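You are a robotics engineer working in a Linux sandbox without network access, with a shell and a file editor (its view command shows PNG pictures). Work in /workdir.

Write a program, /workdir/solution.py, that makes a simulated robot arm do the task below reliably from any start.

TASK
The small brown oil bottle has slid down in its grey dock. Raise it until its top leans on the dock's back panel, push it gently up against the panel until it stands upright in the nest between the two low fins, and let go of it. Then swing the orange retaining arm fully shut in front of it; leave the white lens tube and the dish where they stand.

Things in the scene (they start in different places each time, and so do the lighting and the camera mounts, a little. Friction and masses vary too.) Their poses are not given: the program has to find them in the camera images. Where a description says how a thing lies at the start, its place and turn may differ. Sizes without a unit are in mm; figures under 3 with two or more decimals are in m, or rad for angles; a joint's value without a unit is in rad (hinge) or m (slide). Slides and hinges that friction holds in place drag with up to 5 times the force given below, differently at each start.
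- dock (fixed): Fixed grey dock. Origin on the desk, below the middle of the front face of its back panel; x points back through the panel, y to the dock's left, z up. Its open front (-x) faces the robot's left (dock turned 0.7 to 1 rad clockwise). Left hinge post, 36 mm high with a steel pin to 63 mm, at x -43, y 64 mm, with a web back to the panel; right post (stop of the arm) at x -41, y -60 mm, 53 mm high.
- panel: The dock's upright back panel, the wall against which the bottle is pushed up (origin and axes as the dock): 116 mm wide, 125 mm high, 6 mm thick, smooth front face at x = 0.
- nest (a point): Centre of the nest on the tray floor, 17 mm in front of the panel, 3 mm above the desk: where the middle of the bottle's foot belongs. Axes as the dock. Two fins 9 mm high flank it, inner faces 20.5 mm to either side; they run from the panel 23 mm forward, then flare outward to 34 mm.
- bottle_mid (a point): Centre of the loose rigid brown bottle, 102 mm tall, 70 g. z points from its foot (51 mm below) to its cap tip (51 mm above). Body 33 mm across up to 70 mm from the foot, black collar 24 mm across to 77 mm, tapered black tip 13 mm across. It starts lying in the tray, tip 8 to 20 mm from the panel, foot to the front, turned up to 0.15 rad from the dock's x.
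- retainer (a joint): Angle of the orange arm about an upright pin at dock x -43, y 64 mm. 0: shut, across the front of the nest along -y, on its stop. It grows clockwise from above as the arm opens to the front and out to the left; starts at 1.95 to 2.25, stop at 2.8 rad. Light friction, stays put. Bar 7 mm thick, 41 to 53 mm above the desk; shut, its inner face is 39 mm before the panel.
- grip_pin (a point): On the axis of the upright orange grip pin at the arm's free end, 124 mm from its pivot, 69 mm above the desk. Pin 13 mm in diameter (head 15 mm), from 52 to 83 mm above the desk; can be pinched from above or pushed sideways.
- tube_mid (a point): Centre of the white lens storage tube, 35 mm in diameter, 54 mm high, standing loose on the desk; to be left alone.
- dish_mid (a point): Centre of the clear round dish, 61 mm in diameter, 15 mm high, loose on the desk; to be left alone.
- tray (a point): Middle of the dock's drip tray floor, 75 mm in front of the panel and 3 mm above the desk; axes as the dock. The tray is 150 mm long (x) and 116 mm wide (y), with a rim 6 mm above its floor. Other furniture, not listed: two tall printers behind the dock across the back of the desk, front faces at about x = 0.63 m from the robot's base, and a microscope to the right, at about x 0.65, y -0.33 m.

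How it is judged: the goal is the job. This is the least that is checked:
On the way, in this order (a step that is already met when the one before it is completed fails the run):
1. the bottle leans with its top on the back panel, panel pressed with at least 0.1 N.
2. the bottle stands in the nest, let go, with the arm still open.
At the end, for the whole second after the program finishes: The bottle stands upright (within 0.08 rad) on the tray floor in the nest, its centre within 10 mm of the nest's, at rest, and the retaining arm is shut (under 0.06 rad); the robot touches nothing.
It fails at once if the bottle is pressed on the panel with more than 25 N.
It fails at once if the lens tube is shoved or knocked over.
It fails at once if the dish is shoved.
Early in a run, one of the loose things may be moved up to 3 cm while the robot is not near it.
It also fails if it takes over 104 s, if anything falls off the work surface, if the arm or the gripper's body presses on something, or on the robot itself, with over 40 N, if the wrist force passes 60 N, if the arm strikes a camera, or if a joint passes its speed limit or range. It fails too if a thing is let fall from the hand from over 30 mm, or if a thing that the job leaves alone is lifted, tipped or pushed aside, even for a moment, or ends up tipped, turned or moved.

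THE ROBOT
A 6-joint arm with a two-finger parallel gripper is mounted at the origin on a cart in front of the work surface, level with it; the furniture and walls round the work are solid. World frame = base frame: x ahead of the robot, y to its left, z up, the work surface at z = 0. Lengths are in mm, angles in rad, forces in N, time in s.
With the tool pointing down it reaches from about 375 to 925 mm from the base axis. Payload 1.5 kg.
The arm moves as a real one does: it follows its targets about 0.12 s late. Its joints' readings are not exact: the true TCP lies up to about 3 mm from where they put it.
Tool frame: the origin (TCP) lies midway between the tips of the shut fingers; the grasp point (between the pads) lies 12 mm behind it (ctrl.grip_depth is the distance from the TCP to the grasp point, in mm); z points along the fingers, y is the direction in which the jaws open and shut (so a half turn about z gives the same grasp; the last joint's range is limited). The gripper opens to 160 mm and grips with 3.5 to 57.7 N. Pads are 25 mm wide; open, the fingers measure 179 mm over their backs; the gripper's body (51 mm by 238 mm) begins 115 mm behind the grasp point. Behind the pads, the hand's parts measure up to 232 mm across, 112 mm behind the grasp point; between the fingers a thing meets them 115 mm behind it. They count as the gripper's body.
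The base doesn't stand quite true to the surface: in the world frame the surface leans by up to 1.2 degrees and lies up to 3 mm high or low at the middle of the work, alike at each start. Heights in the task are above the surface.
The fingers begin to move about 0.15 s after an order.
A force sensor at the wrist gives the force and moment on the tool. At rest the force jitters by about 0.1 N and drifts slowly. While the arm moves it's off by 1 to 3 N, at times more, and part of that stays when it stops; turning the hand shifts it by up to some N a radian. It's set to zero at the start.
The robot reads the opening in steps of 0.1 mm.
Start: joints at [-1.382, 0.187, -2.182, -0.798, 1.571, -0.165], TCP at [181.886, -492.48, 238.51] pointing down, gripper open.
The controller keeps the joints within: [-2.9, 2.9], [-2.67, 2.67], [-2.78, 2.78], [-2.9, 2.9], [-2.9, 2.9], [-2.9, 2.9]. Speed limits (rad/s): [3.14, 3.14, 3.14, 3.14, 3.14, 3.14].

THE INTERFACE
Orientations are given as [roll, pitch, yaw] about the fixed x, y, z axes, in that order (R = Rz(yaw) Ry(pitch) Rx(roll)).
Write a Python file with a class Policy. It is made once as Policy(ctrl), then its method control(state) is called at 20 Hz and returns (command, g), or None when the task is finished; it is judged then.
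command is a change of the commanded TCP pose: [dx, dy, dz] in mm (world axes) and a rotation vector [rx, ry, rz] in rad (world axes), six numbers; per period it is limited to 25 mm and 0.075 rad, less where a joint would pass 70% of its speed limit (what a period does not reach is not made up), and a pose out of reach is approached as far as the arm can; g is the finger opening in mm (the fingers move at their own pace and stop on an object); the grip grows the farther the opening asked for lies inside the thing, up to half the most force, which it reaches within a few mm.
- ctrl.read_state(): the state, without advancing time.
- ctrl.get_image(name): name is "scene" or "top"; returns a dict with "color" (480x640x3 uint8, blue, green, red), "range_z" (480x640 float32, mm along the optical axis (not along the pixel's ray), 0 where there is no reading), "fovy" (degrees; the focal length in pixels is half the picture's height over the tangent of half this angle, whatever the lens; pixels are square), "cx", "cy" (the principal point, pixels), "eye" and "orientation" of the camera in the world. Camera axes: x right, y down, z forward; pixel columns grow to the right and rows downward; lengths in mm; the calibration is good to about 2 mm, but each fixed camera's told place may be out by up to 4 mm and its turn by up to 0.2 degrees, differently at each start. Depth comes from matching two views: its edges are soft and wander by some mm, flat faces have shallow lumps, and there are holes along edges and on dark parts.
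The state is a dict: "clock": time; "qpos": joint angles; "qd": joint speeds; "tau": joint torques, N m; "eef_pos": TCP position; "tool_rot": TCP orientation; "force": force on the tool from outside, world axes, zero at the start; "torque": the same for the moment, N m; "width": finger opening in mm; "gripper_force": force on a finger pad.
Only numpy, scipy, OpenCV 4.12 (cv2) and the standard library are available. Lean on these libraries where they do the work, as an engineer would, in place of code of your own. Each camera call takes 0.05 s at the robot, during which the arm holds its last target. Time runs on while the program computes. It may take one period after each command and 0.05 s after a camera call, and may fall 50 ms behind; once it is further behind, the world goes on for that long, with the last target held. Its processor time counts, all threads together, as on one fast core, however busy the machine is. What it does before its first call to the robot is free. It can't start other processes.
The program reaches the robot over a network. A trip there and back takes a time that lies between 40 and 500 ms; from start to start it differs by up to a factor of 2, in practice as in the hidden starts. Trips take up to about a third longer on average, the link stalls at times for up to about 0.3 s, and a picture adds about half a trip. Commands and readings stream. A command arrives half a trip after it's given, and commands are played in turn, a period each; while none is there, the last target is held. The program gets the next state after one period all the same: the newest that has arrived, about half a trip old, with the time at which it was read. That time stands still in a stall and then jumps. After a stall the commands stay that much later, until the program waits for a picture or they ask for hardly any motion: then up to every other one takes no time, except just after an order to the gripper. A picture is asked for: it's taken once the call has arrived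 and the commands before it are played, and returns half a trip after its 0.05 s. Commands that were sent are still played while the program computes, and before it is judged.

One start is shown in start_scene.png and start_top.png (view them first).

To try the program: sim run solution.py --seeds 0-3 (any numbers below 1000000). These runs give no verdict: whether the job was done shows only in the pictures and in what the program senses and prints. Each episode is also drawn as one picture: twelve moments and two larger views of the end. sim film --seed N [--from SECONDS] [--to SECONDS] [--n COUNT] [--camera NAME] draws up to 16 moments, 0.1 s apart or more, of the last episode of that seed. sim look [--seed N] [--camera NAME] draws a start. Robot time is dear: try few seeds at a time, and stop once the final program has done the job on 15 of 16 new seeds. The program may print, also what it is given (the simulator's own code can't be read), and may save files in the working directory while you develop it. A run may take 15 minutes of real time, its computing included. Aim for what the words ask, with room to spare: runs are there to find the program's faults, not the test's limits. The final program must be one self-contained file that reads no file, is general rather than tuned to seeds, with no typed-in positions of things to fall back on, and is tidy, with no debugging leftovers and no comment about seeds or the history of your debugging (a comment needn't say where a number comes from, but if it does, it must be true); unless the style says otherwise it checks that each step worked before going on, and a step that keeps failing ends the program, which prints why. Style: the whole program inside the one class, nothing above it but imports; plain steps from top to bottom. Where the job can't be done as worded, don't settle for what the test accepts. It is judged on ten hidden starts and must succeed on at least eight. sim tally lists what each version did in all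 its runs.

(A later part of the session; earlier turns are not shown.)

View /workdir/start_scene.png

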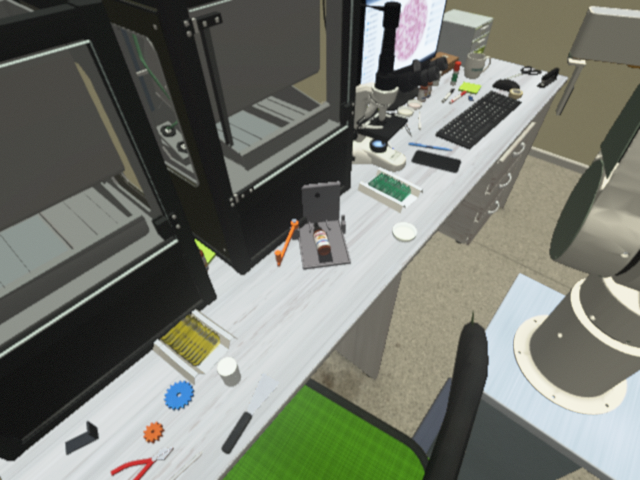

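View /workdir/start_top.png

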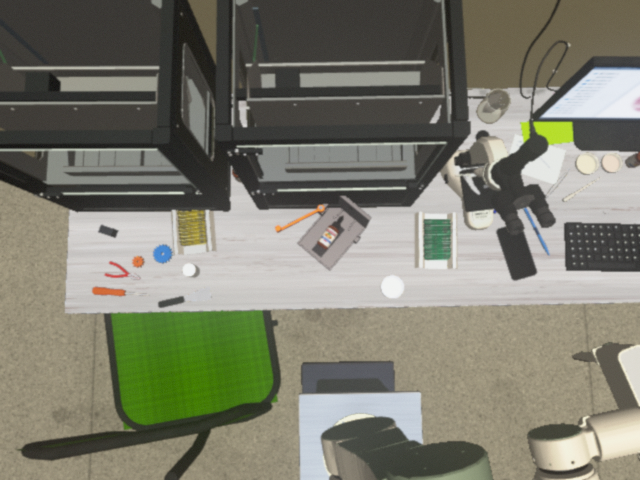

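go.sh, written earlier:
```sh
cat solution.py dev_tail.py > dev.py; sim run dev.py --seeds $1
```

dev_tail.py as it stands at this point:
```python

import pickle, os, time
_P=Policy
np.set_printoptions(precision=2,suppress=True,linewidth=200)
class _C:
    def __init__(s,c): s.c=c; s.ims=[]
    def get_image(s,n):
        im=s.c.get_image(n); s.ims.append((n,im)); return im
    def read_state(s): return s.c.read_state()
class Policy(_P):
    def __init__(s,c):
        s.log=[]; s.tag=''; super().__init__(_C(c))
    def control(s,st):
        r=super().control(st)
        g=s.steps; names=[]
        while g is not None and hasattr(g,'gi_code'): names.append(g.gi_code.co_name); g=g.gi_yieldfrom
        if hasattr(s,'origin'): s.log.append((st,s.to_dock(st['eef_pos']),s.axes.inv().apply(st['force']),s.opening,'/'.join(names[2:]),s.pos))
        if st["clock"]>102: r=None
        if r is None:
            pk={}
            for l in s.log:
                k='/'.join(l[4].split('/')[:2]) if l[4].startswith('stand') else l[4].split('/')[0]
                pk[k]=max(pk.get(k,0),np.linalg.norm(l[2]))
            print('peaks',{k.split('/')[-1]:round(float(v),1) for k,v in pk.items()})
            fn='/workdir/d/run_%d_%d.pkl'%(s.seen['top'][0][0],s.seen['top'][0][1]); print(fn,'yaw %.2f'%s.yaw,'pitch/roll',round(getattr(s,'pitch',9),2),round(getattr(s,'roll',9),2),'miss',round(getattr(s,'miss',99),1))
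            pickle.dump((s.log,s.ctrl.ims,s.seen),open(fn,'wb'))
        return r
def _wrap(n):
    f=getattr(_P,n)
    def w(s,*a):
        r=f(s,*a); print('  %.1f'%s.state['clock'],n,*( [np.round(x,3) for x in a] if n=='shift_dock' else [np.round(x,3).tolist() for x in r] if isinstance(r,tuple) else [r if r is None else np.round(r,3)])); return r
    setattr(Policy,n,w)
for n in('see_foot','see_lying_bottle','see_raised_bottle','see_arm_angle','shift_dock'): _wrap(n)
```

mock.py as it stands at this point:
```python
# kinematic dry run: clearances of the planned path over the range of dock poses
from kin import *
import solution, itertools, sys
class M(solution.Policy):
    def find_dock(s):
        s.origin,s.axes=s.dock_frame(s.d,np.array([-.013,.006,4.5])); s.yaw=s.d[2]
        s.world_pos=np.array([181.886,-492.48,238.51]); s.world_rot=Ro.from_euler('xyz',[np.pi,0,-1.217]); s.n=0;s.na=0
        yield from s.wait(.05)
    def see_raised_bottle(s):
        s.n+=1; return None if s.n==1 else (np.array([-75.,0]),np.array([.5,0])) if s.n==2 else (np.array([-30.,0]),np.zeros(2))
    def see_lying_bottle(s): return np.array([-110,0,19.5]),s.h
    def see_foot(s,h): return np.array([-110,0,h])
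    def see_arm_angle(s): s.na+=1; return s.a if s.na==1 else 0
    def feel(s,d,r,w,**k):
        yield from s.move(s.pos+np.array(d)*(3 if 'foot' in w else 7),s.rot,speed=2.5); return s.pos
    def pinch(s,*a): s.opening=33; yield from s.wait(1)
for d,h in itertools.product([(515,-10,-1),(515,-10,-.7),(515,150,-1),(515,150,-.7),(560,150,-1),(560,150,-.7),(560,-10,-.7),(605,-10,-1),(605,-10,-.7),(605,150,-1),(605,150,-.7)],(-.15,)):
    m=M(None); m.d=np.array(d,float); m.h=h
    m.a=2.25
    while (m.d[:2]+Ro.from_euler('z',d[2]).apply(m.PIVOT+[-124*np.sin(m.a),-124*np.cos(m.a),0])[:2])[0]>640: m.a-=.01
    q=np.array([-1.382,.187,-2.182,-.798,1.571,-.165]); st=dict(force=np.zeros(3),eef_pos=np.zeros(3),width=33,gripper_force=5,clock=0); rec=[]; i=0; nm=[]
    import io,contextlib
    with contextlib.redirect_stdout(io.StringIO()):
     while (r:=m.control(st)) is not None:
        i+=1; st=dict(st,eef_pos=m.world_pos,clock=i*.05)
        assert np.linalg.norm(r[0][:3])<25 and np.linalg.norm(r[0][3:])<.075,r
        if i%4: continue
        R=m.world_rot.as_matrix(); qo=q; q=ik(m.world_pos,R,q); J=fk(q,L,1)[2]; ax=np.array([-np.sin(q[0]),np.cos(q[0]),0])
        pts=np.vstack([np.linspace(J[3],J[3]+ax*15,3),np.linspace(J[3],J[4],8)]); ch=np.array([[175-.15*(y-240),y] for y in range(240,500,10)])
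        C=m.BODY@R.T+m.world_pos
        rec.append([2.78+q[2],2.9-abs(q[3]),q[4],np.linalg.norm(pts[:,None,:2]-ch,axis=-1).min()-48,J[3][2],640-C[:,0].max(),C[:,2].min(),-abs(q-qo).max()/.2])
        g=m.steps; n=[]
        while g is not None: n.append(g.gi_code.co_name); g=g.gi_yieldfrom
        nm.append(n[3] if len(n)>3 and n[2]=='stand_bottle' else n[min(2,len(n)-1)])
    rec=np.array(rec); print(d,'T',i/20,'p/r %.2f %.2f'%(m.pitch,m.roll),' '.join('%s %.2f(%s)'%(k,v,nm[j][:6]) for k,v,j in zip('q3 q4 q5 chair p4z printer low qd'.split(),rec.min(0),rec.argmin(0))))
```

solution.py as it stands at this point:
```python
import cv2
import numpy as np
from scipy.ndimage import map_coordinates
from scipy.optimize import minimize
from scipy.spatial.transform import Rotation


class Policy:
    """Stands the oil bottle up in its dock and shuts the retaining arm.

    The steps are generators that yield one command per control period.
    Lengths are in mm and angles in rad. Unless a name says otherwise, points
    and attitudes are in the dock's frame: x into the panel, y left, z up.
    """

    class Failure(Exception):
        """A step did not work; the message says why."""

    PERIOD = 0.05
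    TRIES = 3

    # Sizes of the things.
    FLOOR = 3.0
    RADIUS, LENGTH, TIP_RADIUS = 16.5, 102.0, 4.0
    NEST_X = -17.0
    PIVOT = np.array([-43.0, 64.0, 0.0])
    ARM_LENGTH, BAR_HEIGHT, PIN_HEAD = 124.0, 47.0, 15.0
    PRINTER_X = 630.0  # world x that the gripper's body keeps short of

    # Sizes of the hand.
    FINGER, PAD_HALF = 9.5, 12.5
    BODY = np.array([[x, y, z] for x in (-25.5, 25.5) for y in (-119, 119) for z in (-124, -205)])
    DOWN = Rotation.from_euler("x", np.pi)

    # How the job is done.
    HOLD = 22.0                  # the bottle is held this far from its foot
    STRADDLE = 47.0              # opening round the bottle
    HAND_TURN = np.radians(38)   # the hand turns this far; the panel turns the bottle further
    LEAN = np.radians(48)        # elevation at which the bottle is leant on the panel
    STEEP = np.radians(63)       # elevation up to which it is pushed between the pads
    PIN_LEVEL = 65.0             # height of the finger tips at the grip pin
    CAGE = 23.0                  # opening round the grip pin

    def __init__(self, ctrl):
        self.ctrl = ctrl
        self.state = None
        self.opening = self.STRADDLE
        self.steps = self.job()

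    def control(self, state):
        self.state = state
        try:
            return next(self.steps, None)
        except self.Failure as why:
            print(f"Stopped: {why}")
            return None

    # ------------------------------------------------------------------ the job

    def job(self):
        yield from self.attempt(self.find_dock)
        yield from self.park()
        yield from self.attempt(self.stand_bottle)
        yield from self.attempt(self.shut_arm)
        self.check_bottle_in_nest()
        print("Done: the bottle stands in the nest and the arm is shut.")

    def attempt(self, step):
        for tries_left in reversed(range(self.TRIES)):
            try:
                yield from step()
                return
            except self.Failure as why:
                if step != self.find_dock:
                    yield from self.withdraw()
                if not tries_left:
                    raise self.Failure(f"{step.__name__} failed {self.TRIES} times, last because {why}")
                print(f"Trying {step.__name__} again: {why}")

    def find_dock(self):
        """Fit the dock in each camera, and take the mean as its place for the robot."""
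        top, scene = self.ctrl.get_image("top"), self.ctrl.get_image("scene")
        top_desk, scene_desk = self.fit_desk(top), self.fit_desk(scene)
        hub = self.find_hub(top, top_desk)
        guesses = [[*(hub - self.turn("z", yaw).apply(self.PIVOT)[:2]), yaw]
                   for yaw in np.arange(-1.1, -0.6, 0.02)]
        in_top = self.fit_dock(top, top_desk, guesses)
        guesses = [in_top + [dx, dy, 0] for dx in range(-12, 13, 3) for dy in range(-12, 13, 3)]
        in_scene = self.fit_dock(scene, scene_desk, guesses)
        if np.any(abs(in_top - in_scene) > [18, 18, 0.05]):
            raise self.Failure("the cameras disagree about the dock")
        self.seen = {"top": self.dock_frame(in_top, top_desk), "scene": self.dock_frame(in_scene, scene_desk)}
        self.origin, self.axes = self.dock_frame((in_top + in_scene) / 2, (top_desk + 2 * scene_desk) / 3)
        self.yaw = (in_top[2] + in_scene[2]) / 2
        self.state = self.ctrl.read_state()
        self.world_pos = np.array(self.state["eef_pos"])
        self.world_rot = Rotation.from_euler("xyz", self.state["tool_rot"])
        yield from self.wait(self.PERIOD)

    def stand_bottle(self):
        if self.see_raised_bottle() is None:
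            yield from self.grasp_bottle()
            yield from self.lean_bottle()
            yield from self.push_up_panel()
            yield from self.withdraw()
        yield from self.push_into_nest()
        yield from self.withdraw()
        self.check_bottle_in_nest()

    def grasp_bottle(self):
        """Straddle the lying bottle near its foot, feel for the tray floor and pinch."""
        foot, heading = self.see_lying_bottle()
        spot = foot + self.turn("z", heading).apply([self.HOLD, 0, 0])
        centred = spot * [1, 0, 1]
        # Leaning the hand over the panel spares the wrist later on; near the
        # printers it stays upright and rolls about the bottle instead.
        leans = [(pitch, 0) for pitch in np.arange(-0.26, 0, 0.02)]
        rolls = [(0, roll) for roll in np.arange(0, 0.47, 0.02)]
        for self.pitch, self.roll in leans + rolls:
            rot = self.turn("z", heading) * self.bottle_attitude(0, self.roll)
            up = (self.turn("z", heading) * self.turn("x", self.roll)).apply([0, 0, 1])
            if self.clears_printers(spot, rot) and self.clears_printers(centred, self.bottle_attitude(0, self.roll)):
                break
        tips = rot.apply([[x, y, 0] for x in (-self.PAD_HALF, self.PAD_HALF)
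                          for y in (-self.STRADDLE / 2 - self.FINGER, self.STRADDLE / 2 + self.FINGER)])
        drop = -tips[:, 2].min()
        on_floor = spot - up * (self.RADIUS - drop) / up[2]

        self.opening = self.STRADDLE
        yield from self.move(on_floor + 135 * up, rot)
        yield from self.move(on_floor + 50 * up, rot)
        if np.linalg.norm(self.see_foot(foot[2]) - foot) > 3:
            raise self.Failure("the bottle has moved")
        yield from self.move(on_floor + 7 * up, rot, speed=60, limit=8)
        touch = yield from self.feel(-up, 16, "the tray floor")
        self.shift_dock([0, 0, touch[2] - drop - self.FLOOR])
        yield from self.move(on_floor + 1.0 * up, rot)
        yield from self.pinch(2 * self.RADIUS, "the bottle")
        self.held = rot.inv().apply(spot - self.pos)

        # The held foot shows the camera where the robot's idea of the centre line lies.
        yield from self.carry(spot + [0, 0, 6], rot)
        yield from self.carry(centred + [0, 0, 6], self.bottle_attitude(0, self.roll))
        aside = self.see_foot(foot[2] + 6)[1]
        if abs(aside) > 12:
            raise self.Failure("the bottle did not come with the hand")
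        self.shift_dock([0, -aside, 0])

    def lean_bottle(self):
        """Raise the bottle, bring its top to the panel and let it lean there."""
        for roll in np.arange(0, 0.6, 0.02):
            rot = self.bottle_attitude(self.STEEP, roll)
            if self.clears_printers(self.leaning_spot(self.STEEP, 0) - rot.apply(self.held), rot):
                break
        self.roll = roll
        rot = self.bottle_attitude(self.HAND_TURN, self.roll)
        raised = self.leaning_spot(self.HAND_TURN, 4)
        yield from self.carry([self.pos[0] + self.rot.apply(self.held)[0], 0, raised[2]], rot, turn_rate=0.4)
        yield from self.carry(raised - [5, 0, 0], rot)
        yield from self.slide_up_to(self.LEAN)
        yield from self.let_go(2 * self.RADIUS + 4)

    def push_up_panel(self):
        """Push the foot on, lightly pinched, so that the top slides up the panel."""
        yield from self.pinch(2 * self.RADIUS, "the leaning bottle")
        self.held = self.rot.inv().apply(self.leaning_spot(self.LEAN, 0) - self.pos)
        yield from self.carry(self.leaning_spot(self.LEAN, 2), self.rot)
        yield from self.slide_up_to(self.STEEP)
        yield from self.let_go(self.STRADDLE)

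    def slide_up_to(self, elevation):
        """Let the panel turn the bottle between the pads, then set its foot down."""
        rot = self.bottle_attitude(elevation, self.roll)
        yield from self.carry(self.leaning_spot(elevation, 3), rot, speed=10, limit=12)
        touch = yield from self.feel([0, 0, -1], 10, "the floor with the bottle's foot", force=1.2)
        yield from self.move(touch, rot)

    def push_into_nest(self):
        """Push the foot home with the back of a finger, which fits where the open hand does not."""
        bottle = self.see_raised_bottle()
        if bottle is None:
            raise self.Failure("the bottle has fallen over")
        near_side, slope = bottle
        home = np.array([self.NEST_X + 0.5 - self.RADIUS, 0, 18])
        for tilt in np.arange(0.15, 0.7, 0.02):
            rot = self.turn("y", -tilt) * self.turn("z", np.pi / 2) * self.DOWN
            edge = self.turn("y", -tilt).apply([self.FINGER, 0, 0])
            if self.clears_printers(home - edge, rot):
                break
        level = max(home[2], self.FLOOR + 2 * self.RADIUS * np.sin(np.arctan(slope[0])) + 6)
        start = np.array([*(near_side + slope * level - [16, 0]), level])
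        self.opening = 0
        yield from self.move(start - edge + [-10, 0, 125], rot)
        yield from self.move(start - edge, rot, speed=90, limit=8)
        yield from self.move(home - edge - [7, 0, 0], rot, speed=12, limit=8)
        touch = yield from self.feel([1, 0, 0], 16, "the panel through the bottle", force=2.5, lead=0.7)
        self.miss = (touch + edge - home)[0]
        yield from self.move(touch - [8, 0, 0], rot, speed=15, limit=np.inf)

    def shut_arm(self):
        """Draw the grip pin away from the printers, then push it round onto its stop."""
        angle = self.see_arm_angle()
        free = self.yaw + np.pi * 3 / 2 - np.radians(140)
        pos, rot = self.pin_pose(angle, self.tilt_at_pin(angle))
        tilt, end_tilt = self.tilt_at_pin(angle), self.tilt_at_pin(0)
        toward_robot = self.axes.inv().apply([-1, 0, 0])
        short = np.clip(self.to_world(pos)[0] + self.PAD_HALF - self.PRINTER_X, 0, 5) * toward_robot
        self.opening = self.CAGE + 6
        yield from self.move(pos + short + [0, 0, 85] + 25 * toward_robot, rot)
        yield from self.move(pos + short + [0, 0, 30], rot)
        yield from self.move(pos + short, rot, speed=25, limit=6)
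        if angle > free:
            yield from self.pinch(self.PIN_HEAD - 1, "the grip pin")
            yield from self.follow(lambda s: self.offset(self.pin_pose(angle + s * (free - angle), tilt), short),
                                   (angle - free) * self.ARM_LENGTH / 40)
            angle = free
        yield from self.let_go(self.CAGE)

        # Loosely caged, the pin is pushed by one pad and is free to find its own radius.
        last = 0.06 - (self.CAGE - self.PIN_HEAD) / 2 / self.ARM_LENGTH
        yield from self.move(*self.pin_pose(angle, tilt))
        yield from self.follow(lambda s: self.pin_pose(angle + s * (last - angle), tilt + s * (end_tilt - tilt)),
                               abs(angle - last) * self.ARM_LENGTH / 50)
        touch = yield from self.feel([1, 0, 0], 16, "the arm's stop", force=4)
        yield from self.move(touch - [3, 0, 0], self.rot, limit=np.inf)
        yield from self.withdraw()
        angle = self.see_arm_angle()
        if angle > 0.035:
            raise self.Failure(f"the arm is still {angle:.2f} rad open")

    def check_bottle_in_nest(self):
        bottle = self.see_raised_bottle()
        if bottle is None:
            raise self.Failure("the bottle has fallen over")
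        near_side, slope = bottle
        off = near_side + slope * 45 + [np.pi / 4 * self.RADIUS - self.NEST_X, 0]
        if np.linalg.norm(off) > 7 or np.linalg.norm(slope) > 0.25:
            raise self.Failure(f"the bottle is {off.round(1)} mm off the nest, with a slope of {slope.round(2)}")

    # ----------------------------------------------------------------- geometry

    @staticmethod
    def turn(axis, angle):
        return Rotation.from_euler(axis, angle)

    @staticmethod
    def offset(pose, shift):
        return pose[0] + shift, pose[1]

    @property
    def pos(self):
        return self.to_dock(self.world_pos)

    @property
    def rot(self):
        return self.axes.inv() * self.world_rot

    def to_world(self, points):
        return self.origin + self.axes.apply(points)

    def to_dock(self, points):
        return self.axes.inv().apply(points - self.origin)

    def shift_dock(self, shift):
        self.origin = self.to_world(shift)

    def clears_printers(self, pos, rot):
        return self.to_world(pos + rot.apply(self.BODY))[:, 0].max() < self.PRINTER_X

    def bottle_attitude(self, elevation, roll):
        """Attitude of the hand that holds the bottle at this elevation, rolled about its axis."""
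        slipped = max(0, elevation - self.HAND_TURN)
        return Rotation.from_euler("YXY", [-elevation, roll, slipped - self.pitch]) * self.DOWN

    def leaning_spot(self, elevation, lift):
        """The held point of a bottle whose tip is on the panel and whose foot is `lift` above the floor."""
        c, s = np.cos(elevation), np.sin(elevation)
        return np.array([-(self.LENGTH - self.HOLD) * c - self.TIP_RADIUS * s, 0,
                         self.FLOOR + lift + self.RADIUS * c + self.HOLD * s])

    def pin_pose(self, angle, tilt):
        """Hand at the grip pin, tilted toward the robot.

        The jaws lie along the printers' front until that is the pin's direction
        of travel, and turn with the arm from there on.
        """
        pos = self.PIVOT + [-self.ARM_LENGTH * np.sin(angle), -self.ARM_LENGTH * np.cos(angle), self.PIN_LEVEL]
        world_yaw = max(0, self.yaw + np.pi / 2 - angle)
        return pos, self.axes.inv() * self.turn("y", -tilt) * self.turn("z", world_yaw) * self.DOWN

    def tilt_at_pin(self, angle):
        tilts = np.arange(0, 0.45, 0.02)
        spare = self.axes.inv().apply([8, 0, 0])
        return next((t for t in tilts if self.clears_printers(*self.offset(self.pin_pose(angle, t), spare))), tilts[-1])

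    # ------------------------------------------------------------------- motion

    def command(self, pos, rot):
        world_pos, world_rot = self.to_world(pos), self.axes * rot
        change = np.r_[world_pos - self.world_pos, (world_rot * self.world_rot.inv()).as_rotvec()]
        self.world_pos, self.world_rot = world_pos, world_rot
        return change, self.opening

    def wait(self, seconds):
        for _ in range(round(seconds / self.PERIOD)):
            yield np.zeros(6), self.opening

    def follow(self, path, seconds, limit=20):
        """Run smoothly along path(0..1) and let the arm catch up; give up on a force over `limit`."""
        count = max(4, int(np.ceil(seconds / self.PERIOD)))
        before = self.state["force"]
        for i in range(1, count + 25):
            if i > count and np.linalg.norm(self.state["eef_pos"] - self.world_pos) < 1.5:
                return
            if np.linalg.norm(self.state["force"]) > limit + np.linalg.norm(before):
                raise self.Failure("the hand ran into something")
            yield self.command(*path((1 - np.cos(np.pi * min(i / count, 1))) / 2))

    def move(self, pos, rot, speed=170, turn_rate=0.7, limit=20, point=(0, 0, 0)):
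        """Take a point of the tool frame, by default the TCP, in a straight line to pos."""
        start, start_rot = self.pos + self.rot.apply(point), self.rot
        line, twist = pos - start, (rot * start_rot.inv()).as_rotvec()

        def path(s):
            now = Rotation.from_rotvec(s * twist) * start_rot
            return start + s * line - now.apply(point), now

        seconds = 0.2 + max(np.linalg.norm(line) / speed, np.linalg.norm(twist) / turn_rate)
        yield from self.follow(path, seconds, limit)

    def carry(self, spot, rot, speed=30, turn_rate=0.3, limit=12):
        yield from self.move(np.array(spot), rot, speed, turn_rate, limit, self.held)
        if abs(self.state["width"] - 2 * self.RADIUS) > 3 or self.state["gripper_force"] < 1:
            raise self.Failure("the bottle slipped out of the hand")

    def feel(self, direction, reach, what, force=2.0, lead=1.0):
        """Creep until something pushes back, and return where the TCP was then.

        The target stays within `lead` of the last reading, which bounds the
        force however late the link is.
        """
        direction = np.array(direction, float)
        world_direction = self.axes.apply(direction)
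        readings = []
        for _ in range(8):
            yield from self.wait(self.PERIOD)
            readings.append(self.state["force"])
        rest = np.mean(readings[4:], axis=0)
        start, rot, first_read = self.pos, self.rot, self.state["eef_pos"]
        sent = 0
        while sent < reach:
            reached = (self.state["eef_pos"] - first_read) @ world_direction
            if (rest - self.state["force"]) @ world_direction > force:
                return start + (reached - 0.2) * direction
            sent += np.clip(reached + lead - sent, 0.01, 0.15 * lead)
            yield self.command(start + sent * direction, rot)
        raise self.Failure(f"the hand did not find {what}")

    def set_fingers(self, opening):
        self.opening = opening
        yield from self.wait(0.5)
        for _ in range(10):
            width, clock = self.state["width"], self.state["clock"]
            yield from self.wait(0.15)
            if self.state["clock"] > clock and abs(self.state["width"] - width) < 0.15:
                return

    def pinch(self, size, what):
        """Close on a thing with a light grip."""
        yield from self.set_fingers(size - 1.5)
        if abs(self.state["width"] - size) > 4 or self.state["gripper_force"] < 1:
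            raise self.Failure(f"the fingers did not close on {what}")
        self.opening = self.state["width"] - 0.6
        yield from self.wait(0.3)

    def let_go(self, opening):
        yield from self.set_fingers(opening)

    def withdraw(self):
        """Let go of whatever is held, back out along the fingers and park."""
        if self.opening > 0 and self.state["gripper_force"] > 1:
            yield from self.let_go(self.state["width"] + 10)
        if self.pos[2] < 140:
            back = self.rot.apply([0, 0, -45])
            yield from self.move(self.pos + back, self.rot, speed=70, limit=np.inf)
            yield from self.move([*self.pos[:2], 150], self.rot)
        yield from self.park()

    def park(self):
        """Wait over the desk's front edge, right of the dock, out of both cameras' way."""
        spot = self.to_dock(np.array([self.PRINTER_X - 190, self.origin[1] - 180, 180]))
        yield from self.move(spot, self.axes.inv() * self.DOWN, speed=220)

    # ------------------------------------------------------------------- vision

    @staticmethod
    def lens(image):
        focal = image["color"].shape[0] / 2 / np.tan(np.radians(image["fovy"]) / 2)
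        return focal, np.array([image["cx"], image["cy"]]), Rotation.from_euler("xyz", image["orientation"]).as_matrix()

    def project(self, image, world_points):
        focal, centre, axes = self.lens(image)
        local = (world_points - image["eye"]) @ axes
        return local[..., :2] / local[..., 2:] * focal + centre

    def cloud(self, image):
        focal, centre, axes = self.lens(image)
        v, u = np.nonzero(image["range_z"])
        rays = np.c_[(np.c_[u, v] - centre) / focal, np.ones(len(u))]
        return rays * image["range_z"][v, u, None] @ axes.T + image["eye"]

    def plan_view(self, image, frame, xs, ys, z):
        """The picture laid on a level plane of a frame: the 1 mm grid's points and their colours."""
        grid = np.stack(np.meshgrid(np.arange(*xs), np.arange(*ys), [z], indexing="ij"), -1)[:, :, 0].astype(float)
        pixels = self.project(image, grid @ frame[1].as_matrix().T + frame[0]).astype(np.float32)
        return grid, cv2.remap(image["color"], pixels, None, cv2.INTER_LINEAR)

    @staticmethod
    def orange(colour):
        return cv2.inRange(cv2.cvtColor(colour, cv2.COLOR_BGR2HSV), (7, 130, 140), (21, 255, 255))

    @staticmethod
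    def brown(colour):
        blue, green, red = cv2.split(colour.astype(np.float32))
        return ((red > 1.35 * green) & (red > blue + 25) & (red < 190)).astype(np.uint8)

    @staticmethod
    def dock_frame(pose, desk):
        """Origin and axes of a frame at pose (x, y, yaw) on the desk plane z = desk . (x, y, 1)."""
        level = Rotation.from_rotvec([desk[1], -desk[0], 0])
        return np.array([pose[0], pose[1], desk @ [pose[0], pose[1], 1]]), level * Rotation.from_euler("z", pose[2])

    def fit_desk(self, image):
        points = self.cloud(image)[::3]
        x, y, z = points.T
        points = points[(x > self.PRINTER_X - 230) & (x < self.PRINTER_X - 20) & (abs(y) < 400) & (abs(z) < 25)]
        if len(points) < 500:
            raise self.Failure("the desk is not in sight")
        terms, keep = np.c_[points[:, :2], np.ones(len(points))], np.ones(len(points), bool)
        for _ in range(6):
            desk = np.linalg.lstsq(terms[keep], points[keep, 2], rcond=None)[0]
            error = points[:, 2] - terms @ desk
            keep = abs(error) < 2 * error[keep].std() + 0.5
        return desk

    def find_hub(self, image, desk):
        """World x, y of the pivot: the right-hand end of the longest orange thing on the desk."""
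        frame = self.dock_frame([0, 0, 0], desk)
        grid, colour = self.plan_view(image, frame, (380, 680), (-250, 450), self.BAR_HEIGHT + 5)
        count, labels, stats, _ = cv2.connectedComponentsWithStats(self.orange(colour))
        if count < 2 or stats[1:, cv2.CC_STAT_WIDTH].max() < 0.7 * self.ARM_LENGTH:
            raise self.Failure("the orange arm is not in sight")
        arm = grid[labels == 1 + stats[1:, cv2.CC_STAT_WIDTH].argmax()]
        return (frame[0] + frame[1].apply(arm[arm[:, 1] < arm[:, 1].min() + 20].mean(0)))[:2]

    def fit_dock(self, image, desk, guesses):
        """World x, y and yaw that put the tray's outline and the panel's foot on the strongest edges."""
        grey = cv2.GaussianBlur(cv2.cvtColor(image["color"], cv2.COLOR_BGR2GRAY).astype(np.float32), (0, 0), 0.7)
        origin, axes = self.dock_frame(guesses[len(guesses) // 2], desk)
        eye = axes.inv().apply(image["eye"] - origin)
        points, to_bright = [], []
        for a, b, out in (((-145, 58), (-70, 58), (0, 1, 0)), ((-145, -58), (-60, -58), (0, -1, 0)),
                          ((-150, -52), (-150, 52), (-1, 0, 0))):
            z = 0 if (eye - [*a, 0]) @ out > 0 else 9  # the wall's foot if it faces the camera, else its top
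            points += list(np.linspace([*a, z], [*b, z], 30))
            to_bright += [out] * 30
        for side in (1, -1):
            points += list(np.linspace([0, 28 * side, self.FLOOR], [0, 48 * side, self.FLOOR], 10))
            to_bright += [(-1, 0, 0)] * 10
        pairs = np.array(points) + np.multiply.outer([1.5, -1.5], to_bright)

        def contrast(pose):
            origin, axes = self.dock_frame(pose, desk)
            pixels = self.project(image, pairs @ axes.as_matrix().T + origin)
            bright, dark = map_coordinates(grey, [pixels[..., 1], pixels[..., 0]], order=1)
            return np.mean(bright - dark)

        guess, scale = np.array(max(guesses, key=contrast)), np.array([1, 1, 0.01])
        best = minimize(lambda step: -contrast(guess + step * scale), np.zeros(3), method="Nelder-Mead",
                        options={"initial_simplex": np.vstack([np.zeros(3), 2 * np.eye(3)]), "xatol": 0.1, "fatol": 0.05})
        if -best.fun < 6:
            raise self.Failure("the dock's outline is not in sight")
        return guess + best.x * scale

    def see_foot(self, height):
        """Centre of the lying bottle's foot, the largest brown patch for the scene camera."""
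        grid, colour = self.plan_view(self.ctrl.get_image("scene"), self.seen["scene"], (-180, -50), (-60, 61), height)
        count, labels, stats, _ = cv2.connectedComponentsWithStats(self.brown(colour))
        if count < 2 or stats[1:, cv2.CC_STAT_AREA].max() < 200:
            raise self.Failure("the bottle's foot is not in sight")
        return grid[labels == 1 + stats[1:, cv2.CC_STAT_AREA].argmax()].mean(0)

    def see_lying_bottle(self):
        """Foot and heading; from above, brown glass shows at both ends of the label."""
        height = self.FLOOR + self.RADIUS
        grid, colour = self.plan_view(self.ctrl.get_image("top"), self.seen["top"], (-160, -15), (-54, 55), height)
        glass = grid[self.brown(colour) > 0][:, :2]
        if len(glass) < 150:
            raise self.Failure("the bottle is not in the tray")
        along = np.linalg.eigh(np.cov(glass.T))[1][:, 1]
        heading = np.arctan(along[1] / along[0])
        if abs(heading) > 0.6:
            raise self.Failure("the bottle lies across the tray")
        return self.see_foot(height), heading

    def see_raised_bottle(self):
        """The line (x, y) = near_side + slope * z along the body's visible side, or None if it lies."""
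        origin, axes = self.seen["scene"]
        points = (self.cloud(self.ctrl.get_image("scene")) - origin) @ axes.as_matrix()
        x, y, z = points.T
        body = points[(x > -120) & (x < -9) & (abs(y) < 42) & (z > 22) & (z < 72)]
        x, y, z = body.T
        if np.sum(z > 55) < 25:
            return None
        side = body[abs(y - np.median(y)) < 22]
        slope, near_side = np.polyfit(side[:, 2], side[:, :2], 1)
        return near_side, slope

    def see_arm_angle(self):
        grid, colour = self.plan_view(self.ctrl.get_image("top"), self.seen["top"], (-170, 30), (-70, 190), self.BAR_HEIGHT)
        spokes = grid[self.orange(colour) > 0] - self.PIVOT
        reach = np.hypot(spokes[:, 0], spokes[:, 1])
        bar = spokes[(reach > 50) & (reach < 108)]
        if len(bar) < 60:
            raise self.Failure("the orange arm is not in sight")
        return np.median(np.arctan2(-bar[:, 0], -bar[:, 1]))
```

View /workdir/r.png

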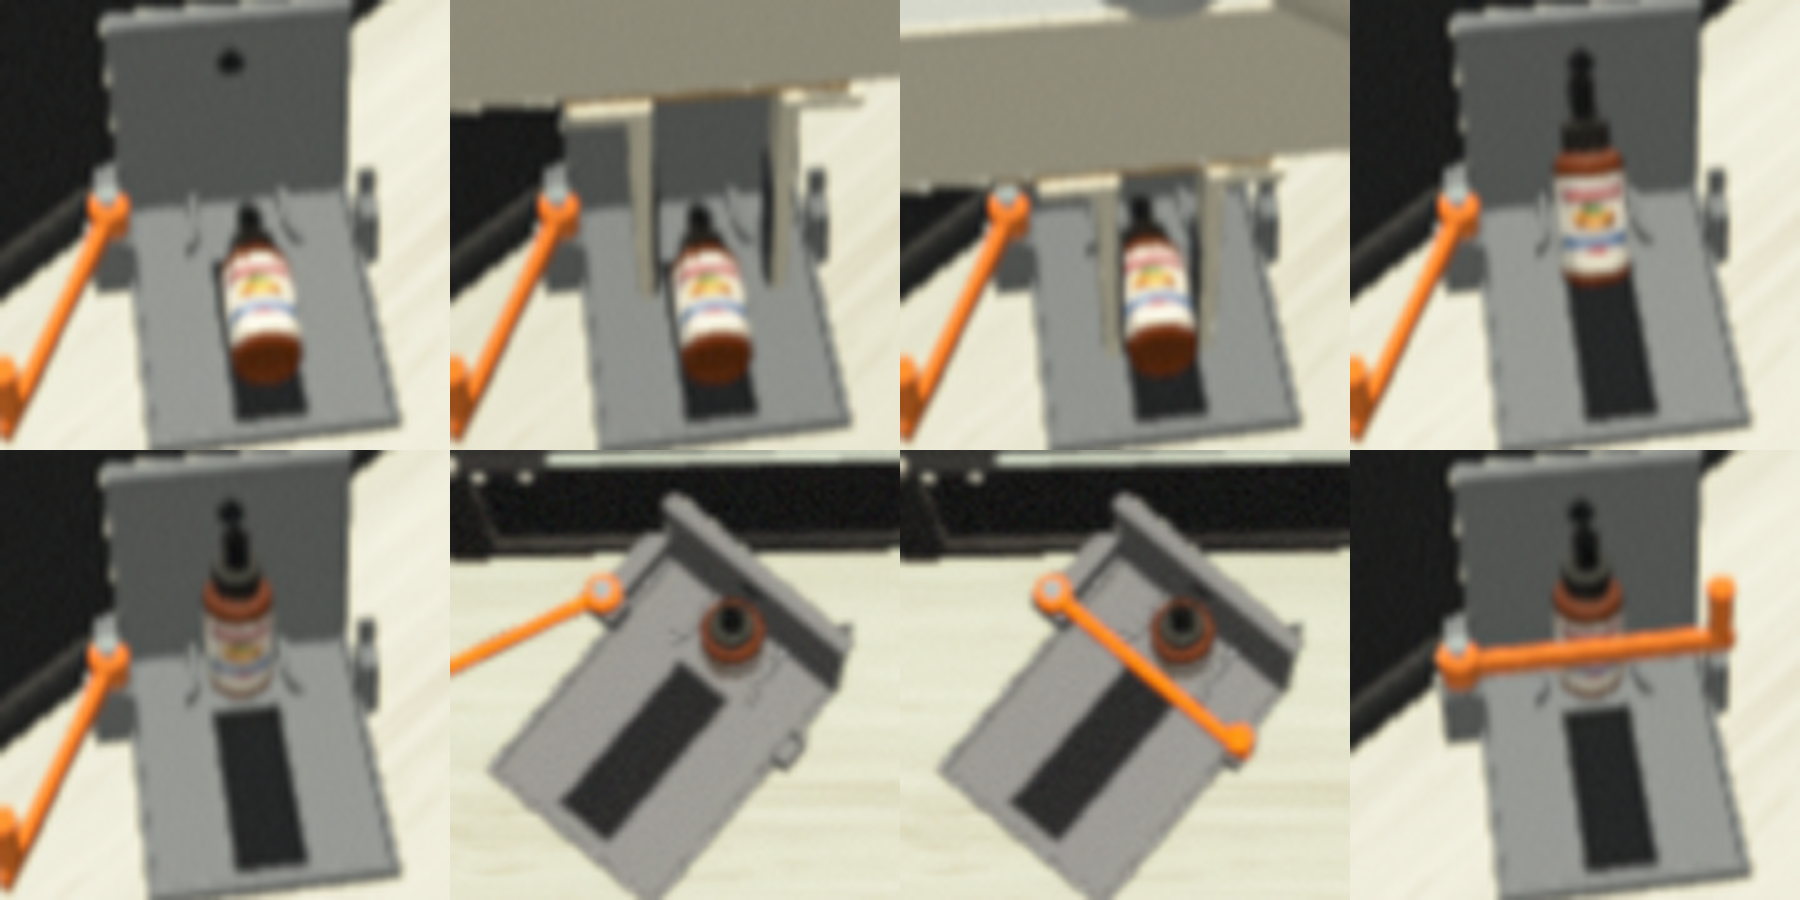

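```bash
cd /workdir; cat > ed.py <<'E'
s=open('solution.py').read()
def R(a,b,n=1):
    global s
    assert s.count(a)==n,(a,s.count(a)); s=s.replace(a,b)
def F(name,new):
    global s
    i=s.index('    def %s('%name); import re
    m=re.search(r'\n\n    (def |@|# ---)',s[i:]); j=i+m.start() if m else len(s)-1
    s=s[:i]+new.strip('\n')+s[j:] if new else s[:i]+s[j+2:]
def W(): open('solution.py','w').write(s)
E
cat > e1.py <<'E'
import ed; from ed import R,F,W
R("np.radians(38)","np.radians(34)")
R("np.arange(-0.26, 0, 0.02)","np.arange(-0.34, 0, 0.02)")
R("""    PIN_LEVEL =""","""    GRIP = 5.0                   # N on a pad: holds the bottle, yet lets the panel turn it
    GRIP_PER_MM = 26.0           # N more for each mm that the opening asked for is narrower
    PIN_LEVEL =""")
F('job','''
    def job(self):
        yield from self.attempt(self.find_dock)
        yield from self.get_ready()
        yield from self.attempt(self.stand_bottle)
        yield from self.attempt(self.shut_arm)
        self.check_shoulder_over_nest()
        print("Done: the bottle stands in the nest and the arm is shut.")
''')
R("""        self.state = self.ctrl.read_state()
        self.world_pos = np.array(self.state["eef_pos"])
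        self.world_rot = Rotation.from_euler("xyz", self.state["tool_rot"])
        yield from self.wait(self.PERIOD)
""","""        yield from self.wait(self.PERIOD)

    def get_ready(self):
        \"\"\"Park, then read the pose anew: at the start the arm stands a little off its target.\"\"\"
        self.read_pose()
        yield from self.park()
        yield from self.settle()
        self.read_pose()
""")
R("""        self.check_bottle_in_nest()

    def grasp""","""        self.check_body_in_nest()
        self.check_shoulder_over_nest()

    def grasp""")
R("""        yield from self.pinch(2 * self.RADIUS, "the bottle")""","""        yield from self.pinch(2 * self.RADIUS, "the bottle")""")
R("""        aside = self.see_foot(foot[2] + 6)[1]""","""        yield from self.wait(0.2)
        aside = self.see_foot(foot[2] + 6)[1]""")
R("""        yield from self.carry([self.pos[0] + self.rot.apply(self.held)[0], 0, raised[2]], rot, turn_rate=0.4)
        yield from self.carry(raised - [5, 0, 0], rot)
""","""        yield from self.carry(raised - [18, 0, 0], rot, turn_rate=0.4)
        yield from self.carry(raised - [3, 0, 0], rot)
""")
R("yield from self.let_go(2 * self.RADIUS + 4)","yield from self.set_fingers(2 * self.RADIUS + 3)")
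R("yield from self.let_go(self.STRADDLE)","yield from self.set_fingers(self.STRADDLE)")
R("yield from self.let_go(self.CAGE)","yield from self.set_fingers(self.CAGE)")
R('yield from self.let_go(self.state["width"] + 10)','yield from self.set_fingers(self.state["width"] + 10)')
F('let_go','')
R('self.pinch(self.PIN_HEAD - 1,','self.pinch(self.PIN_HEAD,')
R('last = 0.06 -','last = 0.05 -')
F('check_bottle_in_nest','''
    def check_body_in_nest(self):
        bottle = self.see_raised_bottle()
        if bottle is None:
            raise self.Failure("the bottle has fallen over")
        near_side, slope = bottle
        off = near_side + slope * 30 + [np.pi / 4 * self.RADIUS - self.NEST_X, 0]
        if np.linalg.norm(off) > 7:
            raise self.Failure(f"the bottle's lower body is {off.round(1)} mm off the nest")

    def check_shoulder_over_nest(self):
        off = self.see_shoulder() - [self.NEST_X, 0]
        if np.linalg.norm(off) > 7:
            raise self.Failure(f"the bottle's shoulder is {off.round(1)} mm off the nest")
''')
F('follow','''
    def settle(self):
        """Hold until the readings show that the arm has played all commands and stands still."""
        yield from self.wait(0.3)
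        for _ in range(30):
            if np.linalg.norm(self.state["eef_pos"] - self.world_pos) < 4 and abs(self.state["qd"]).max() < 0.005:
                return
            yield from self.wait(self.PERIOD)

    def follow(self, path, seconds, limit=20):
        """Run smoothly along path(0..1); give up if the force grows by `limit`."""
        count = max(4, int(np.ceil(seconds / self.PERIOD)))
        most = np.linalg.norm(self.state["force"]) + limit
        for i in range(1, count + 1):
            if np.linalg.norm(self.state["force"]) > most:
                raise self.Failure("the hand ran into something")
            yield self.command(*path((1 - np.cos(np.pi * i / count)) / 2))
''')
R("""    def command(self, pos, rot):""","""    def read_pose(self):
        self.world_pos = np.array(self.state["eef_pos"])
        self.world_rot = Rotation.from_euler("xyz", self.state["tool_rot"])

    def command(self, pos, rot):""")
R("""        readings = []
        for _ in range(8):""","""        yield from self.settle()
        readings = []
        for _ in range(4):""")
R("readings[4:]","readings")
F('set_fingers','''
    def set_fingers(self, opening):
        """Order an opening and wait for readings that show the fingers at rest."""
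        self.opening = opening
        ordered = self.state["clock"]
        while self.state["clock"] < ordered + 0.6:
            yield from self.wait(self.PERIOD)
        for _ in range(10):
            width, clock = self.state["width"], self.state["clock"]
            yield from self.wait(0.1)
            if self.state["clock"] > clock and abs(self.state["width"] - width) < 0.15:
                return
''')
F('pinch','''
    def pinch(self, size, what):
        """Close firmly on a thing, which centres it, then ease off to a light grip."""
        yield from self.set_fingers(size - 5)
        if abs(self.state["width"] - size) > 4 or self.state["gripper_force"] < self.GRIP:
            raise self.Failure(f"the fingers did not close on {what}")
        yield from self.set_fingers(self.state["width"] + 0.1)
        for _ in range(3):
            excess = self.state["gripper_force"] - self.GRIP
            if -1.5 < excess < 3:
                return
            yield from self.set_fingers(self.opening + excess / self.GRIP_PER_MM)
''')
R("(z > 22) & (z < 72)","(z > 18) & (z < 72)")
R("side = body[abs(y - np.median(y)) < 22]","side = body[(abs(y - np.median(y)) < 22) & (z < 60)]")
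R("""    def see_arm_angle(self):""","""    def see_shoulder(self):
        \"\"\"Centre of the brown ring that the standing bottle shows from above.\"\"\"
        grid, colour = self.plan_view(self.ctrl.get_image("top"), self.seen["top"], (-36, 6), (-35, 36), 68)
        ring = grid[self.brown(colour) > 0][:, :2]
        if len(ring) < 100:
            raise self.Failure("no bottle stands in the nest")
        return np.percentile(ring, [3, 97], axis=0).mean(0)

    def see_arm_angle(self):""")
W()
E
python3 e1.py; sed -i "s/'see_arm_angle',/'see_arm_angle','see_shoulder',/" dev_tail.py
sed -i "s/def pinch(s,\*a)/def read_pose(s): pass\n    def see_shoulder(s): return np.array([-17,0])\n    def pinch(s,*a)/; s/clock=0)/clock=0,qd=np.zeros(6))/" mock.py; python3 mock.py; sh go.sh 0-3
```

```text
(515, -10, -1) T 60.25 p/r -0.34 0.00 q3 0.16(shut_a) q4 0.90(lean_b) q5 1.36(lean_b) chair 81.46(shut_a) p4z 259.04(push_u) printer 20.04(grasp_) low 112.57(grasp_) qd -1.46(withdr)
(515, -10, -0.7) T 59.9 p/r -0.34 0.00 q3 0.09(shut_a) q4 0.62(lean_b) q5 1.42(lean_b) chair 68.23(shut_a) p4z 246.57(push_u) printer 39.98(grasp_) low 113.03(grasp_) qd -1.44(withdr)
(515, 150, -1) T 60.75 p/r -0.34 0.00 q3 0.21(park) q4 1.22(push_u) q5 1.33(lean_b) chair 21.52(shut_a) p4z 275.03(push_u) printer 20.04(grasp_) low 113.53(grasp_) qd -1.45(withdr)
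(515, 150, -0.7) T 60.4 p/r -0.34 0.00 q3 0.21(park) q4 0.98(lean_b) q5 1.36(lean_b) chair 5.00(shut_a) p4z 259.79(push_u) printer 39.98(grasp_) low 113.99(grasp_) qd -1.50(withdr)
(560, 150, -1) T 61.2 p/r 0.00 0.00 q3 0.21(park) q4 1.20(push_u) q5 0.99(lean_b) chair 28.27(withdr) p4z 228.23(push_u) printer 11.65(grasp_) low 105.00(push_u) qd -1.45(withdr)
(560, 150, -0.7) T 60.75 p/r -0.22 0.00 q3 0.21(park) q4 0.98(lean_b) q5 1.25(lean_b) chair 20.62(lean_b) p4z 235.26(push_u) printer 10.01(grasp_) low 119.14(grasp_) qd -1.46(withdr)
(560, -10, -0.7) T 60.0 p/r -0.22 0.00 q3 0.23(shut_a) q4 0.61(lean_b) q5 1.33(lean_b) chair 91.36(shut_a) p4z 216.90(push_u) printer 10.01(grasp_) low 118.18(grasp_) qd -1.46(withdr)
(605, -10, -1) T 60.6 p/r 0.00 0.22 q3 0.17(grasp_) q4 0.44(lean_b) q5 1.11(push_i) chair 74.68(lean_b) p4z 155.53(lean_b) printer 10.13(push_i) low 62.35(push_i) qd -1.47(withdr)
(605, -10, -0.7) T 60.45 p/r 0.00 0.00 q3 0.22(withdr) q4 0.46(lean_b) q5 1.16(lean_b) chair 79.04(lean_b) p4z 159.38(push_u) printer 9.08(grasp_) low 66.23(push_i) qd -1.52(withdr)
(605, 150, -1) T 61.25 p/r 0.00 0.22 q3 0.21(park) q4 0.73(grasp_) q5 1.03(lean_b) chair 26.61(lean_b) p4z 183.24(lean_b) printer 10.11(push_i) low 63.30(push_i) qd -1.38(withdr)
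(605, 150, -0.7) T 61.0 p/r 0.00 0.00 q3 0.21(park) q4 0.88(lean_b) q5 1.05(lean_b) chair 21.23(lean_b) p4z 187.24(push_u) printer 9.08(grasp_) low 67.19(push_i) qd -1.37(withdr)
seed 0: stopped at 0.42 s: the program stopped with an error, or used up its computing time (0.42 s)
  peaks (forces smoothed over 0.04 s; joint_speed as a share of its limit): {'wrist_N': 0.04, 'joint_speed': 0.0}
  printed:
    Traceback (most recent call last):
      File "/workdir/dev.py", line 579, in control
        if hasattr(s,'origin'): s.log.append((st,s.to_dock(st['eef_pos']),s.axes.inv().apply(st['force']),s.opening,'/'.join(names[2:]),s.pos))
                                                                                                                                        ^^^^^
      File "/workdir/dev.py", line 265, in pos
        return self.to_dock(self.world_pos)
                            ^^^^^^^^^^^^^^
    AttributeError: 'Policy' object has no attribute 'world_pos'
seed 1: stopped at 0.53 s: the program stopped with an error, or used up its computing time (0.53 s)
  peaks (forces smoothed over 0.04 s; joint_speed as a share of its limit): {'wrist_N': 0.04, 'joint_speed': 0.0}
  printed:
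    Traceback (most recent call last):
      File "/workdir/dev.py", line 579, in control
        if hasattr(s,'origin'): s.log.append((st,s.to_dock(st['eef_pos']),s.axes.inv().apply(st['force']),s.opening,'/'.join(names[2:]),s.pos))
                                                                                                                                        ^^^^^
      File "/workdir/dev.py", line 265, in pos
        return self.to_dock(self.world_pos)
                            ^^^^^^^^^^^^^^
    AttributeError: 'Policy' object has no attribute 'world_pos'
seed 2: stopped at 0.47 s: the program stopped with an error, or used up its computing time (0.47 s)
  peaks (forces smoothed over 0.04 s; joint_speed as a share of its limit): {'wrist_N': 0.04, 'joint_speed': 0.0}
  printed:
    Traceback (most recent call last):
      File "/workdir/dev.py", line 579, in control
        if hasattr(s,'origin'): s.log.append((st,s.to_dock(st['eef_pos']),s.axes.inv().apply(st['force']),s.opening,'/'.join(names[2:]),s.pos))
                                                                                                                                        ^^^^^
      File "/workdir/dev.py", line 265, in pos
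        return self.to_dock(self.world_pos)
                            ^^^^^^^^^^^^^^
    AttributeError: 'Policy' object has no attribute 'world_pos'
seed 3: stopped at 0.38 s: the program stopped with an error, or used up its computing time (0.38 s)
  peaks (forces smoothed over 0.04 s; joint_speed as a share of its limit): {'wrist_N': 0.04, 'joint_speed': 0.0}
  printed:
    Traceback (most recent call last):
      File "/workdir/dev.py", line 579, in control
        if hasattr(s,'origin'): s.log.append((st,s.to_dock(st['eef_pos']),s.axes.inv().apply(st['force']),s.opening,'/'.join(names[2:]),s.pos))
                                                                                                                                        ^^^^^
      File "/workdir/dev.py", line 265, in pos
        return self.to_dock(self.world_pos)
                            ^^^^^^^^^^^^^^
    AttributeError: 'Policy' object has no attribute 'world_pos'
4 run
```

```bash
cd /workdir; sed -i "s/if hasattr(s,'origin')/if hasattr(s,'world_pos')/" dev_tail.py; sh go.sh 0-3
```

```text
seed 0: ran (69.8 s, 0.19 s of it while the program computed)
  peaks (forces smoothed over 0.04 s; joint_speed as a share of its limit): {'wrist_N': 12.01, 'joint_speed': 0.47}
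  printed:
      3.4 see_raised_bottle None
      3.4 see_foot [-108.97    5.26   19.5 ]
      3.4 see_lying_bottle [-108.966, 5.262, 19.5] 0.083
      6.6 see_foot [-109.08    5.14   19.5 ]
      11.7 shift_dock [ 0.    0.   -2.04]
      15.1 see_foot [-109.24    0.21   25.5 ]
      15.1 shift_dock [ 0.   -0.21  0.  ]
      30.7 see_raised_bottle [-68.341, -1.435] [0.552, 0.022]
      45.8 see_raised_bottle [-26.802, 0.659] [0.012, -0.022]
      45.8 see_shoulder [-16.5  -1.5]
      45.8 see_arm_angle 2.214
      67.9 see_arm_angle 0.0
      67.9 see_shoulder [-16.5  -1.5]
    Done: the bottle stands in the nest and the arm is shut.
    peaks {'park': 2.1, 'settle': 1.7, 'grasp_bottle': 12.6, 'lean_bottle': 7.3, 'push_up_panel': 10.5, 'withdraw': 3.3, 'push_into_nest': 4.8, 'shut_arm': 11.2, '': 1.6}
    /workdir/d/run_523_136.pkl yaw -1.00 pitch/roll -0.3 0.0 miss 0.0
seed 1: ran (88.23 s, 0.14 s of it while the program computed)
  peaks (forces smoothed over 0.04 s; joint_speed as a share of its limit): {'wrist_N': 14.76, 'joint_speed': 0.44}
  printed:
      3.4 see_raised_bottle None
      3.4 see_foot [-116.66   -0.77   19.5 ]
      3.4 see_lying_bottle [-116.658, -0.774, 19.5] -0.022
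      6.7 see_foot [-116.52   -0.84   19.5 ]
      10.3 shift_dock [0.   0.   2.51]
      13.6 see_foot [-115.34    1.92   25.5 ]
      13.6 shift_dock [ 0.   -1.92  0.  ]
    Trying stand_bottle again: the bottle slipped out of the hand
      21.2 see_raised_bottle None
      21.2 see_foot [-101.03    0.43   19.5 ]
      21.2 see_lying_bottle [-101.026, 0.434, 19.5] 0.005
      24.4 see_foot [-100.93    0.44   19.5 ]
      29.1 shift_dock [ 0.    0.   -0.03]
      32.4 see_foot [-100.64    0.56   25.5 ]
      32.4 shift_dock [ 0.   -0.56  0.  ]
      48.2 see_raised_bottle [-59.476, 2.02] [0.359, -0.048]
      64.0 see_raised_bottle [-29.03, 1.865] [0.065, -0.049]
      64.0 see_shoulder [-16.5  -3. ]
      64.0 see_arm_angle 2.007
      86.2 see_arm_angle -0.013
      86.2 see_shoulder [-17.  -3.]
    Done: the bottle stands in the nest and the arm is shut.
    peaks {'park': 2.1, 'settle': 2.2, 'grasp_bottle': 14.8, 'lean_bottle': 4.2, 'withdraw': 2.7, 'push_up_panel': 3.9, 'push_into_nest': 6.4, 'shut_arm': 10.2, '': 0.8}
    /workdir/d/run_600_104.pkl yaw -0.71 pitch/roll 0 0.0 miss 1.4
seed 2: ran (70.75 s, 0.17 s of it while the program computed)
  peaks (forces smoothed over 0.04 s; joint_speed as a share of its limit): {'wrist_N': 12.64, 'joint_speed': 0.44}
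  printed:
      3.0 see_raised_bottle None
      3.0 see_foot [-113.55    2.35   19.5 ]
      3.0 see_lying_bottle [-113.546, 2.345, 19.5] -0.085
      6.1 see_foot [-113.52    2.38   19.5 ]
      9.9 shift_dock [0. 0. 2.]
      14.1 see_foot [-112.64    2.92   25.5 ]
      14.1 shift_dock [ 0.   -2.92  0.  ]
      31.5 see_raised_bottle [-59.3, -1.738] [0.385, 0.035]
      46.6 see_raised_bottle [-24.925, 2.71] [-0.006, -0.066]
      46.6 see_shoulder [-19.   -1.5]
      46.6 see_arm_angle 2.271
      69.0 see_arm_angle 0.0
      69.0 see_shoulder [-18.68  -1.5 ]
    Done: the bottle stands in the nest and the arm is shut.
    peaks {'park': 1.8, 'settle': 1.4, 'grasp_bottle': 13.0, 'lean_bottle': 2.2, 'push_up_panel': 3.5, 'withdraw': 5.5, 'push_into_nest': 5.5, 'shut_arm': 10.1, '': 0.8}
    /workdir/d/run_603_4.pkl yaw -0.97 pitch/roll 0 0.16 miss 0.9
seed 3: ran (67.38 s, 0.26 s of it while the program computed)
  peaks (forces smoothed over 0.04 s; joint_speed as a share of its limit): {'wrist_N': 13.34, 'joint_speed': 0.46}
  printed:
      2.9 see_raised_bottle None
      2.9 see_foot [-118.25   -1.73   19.5 ]
      2.9 see_lying_bottle [-118.251, -1.725, 19.5] -0.082
      5.9 see_foot [-118.18   -1.79   19.5 ]
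      11.6 shift_dock [ 0.    0.   -4.04]
      14.4 see_foot [-118.5    -0.75   25.5 ]
      14.4 shift_dock [0.   0.75 0.  ]
      30.5 see_raised_bottle [-64.957, 0.935] [0.511, 0.013]
      44.4 see_raised_bottle [-24.79, 1.466] [-0.034, -0.037]
      44.4 see_shoulder [-17.87  -1.  ]
      44.4 see_arm_angle 2.043
      65.6 see_arm_angle -0.01
      65.6 see_shoulder [-18.  -1.]
    Done: the bottle stands in the nest and the arm is shut.
    peaks {'park': 1.6, 'settle': 1.5, 'grasp_bottle': 13.0, 'lean_bottle': 5.6, 'push_up_panel': 3.2, 'withdraw': 1.9, 'push_into_nest': 5.3, 'shut_arm': 12.3, '': 1.1}
    /workdir/d/run_576_3.pkl yaw -0.83 pitch/roll -0.06 0.0 miss -1.1
seed 0 drawn, picture: /workdir/pics/film_17_0.png
seed 1 drawn, picture: /workdir/pics/film_17_1.png
seed 2 drawn, picture: /workdir/pics/film_17_2.png
seed 3 drawn, picture: /workdir/pics/film_17_3.png
4 run
```

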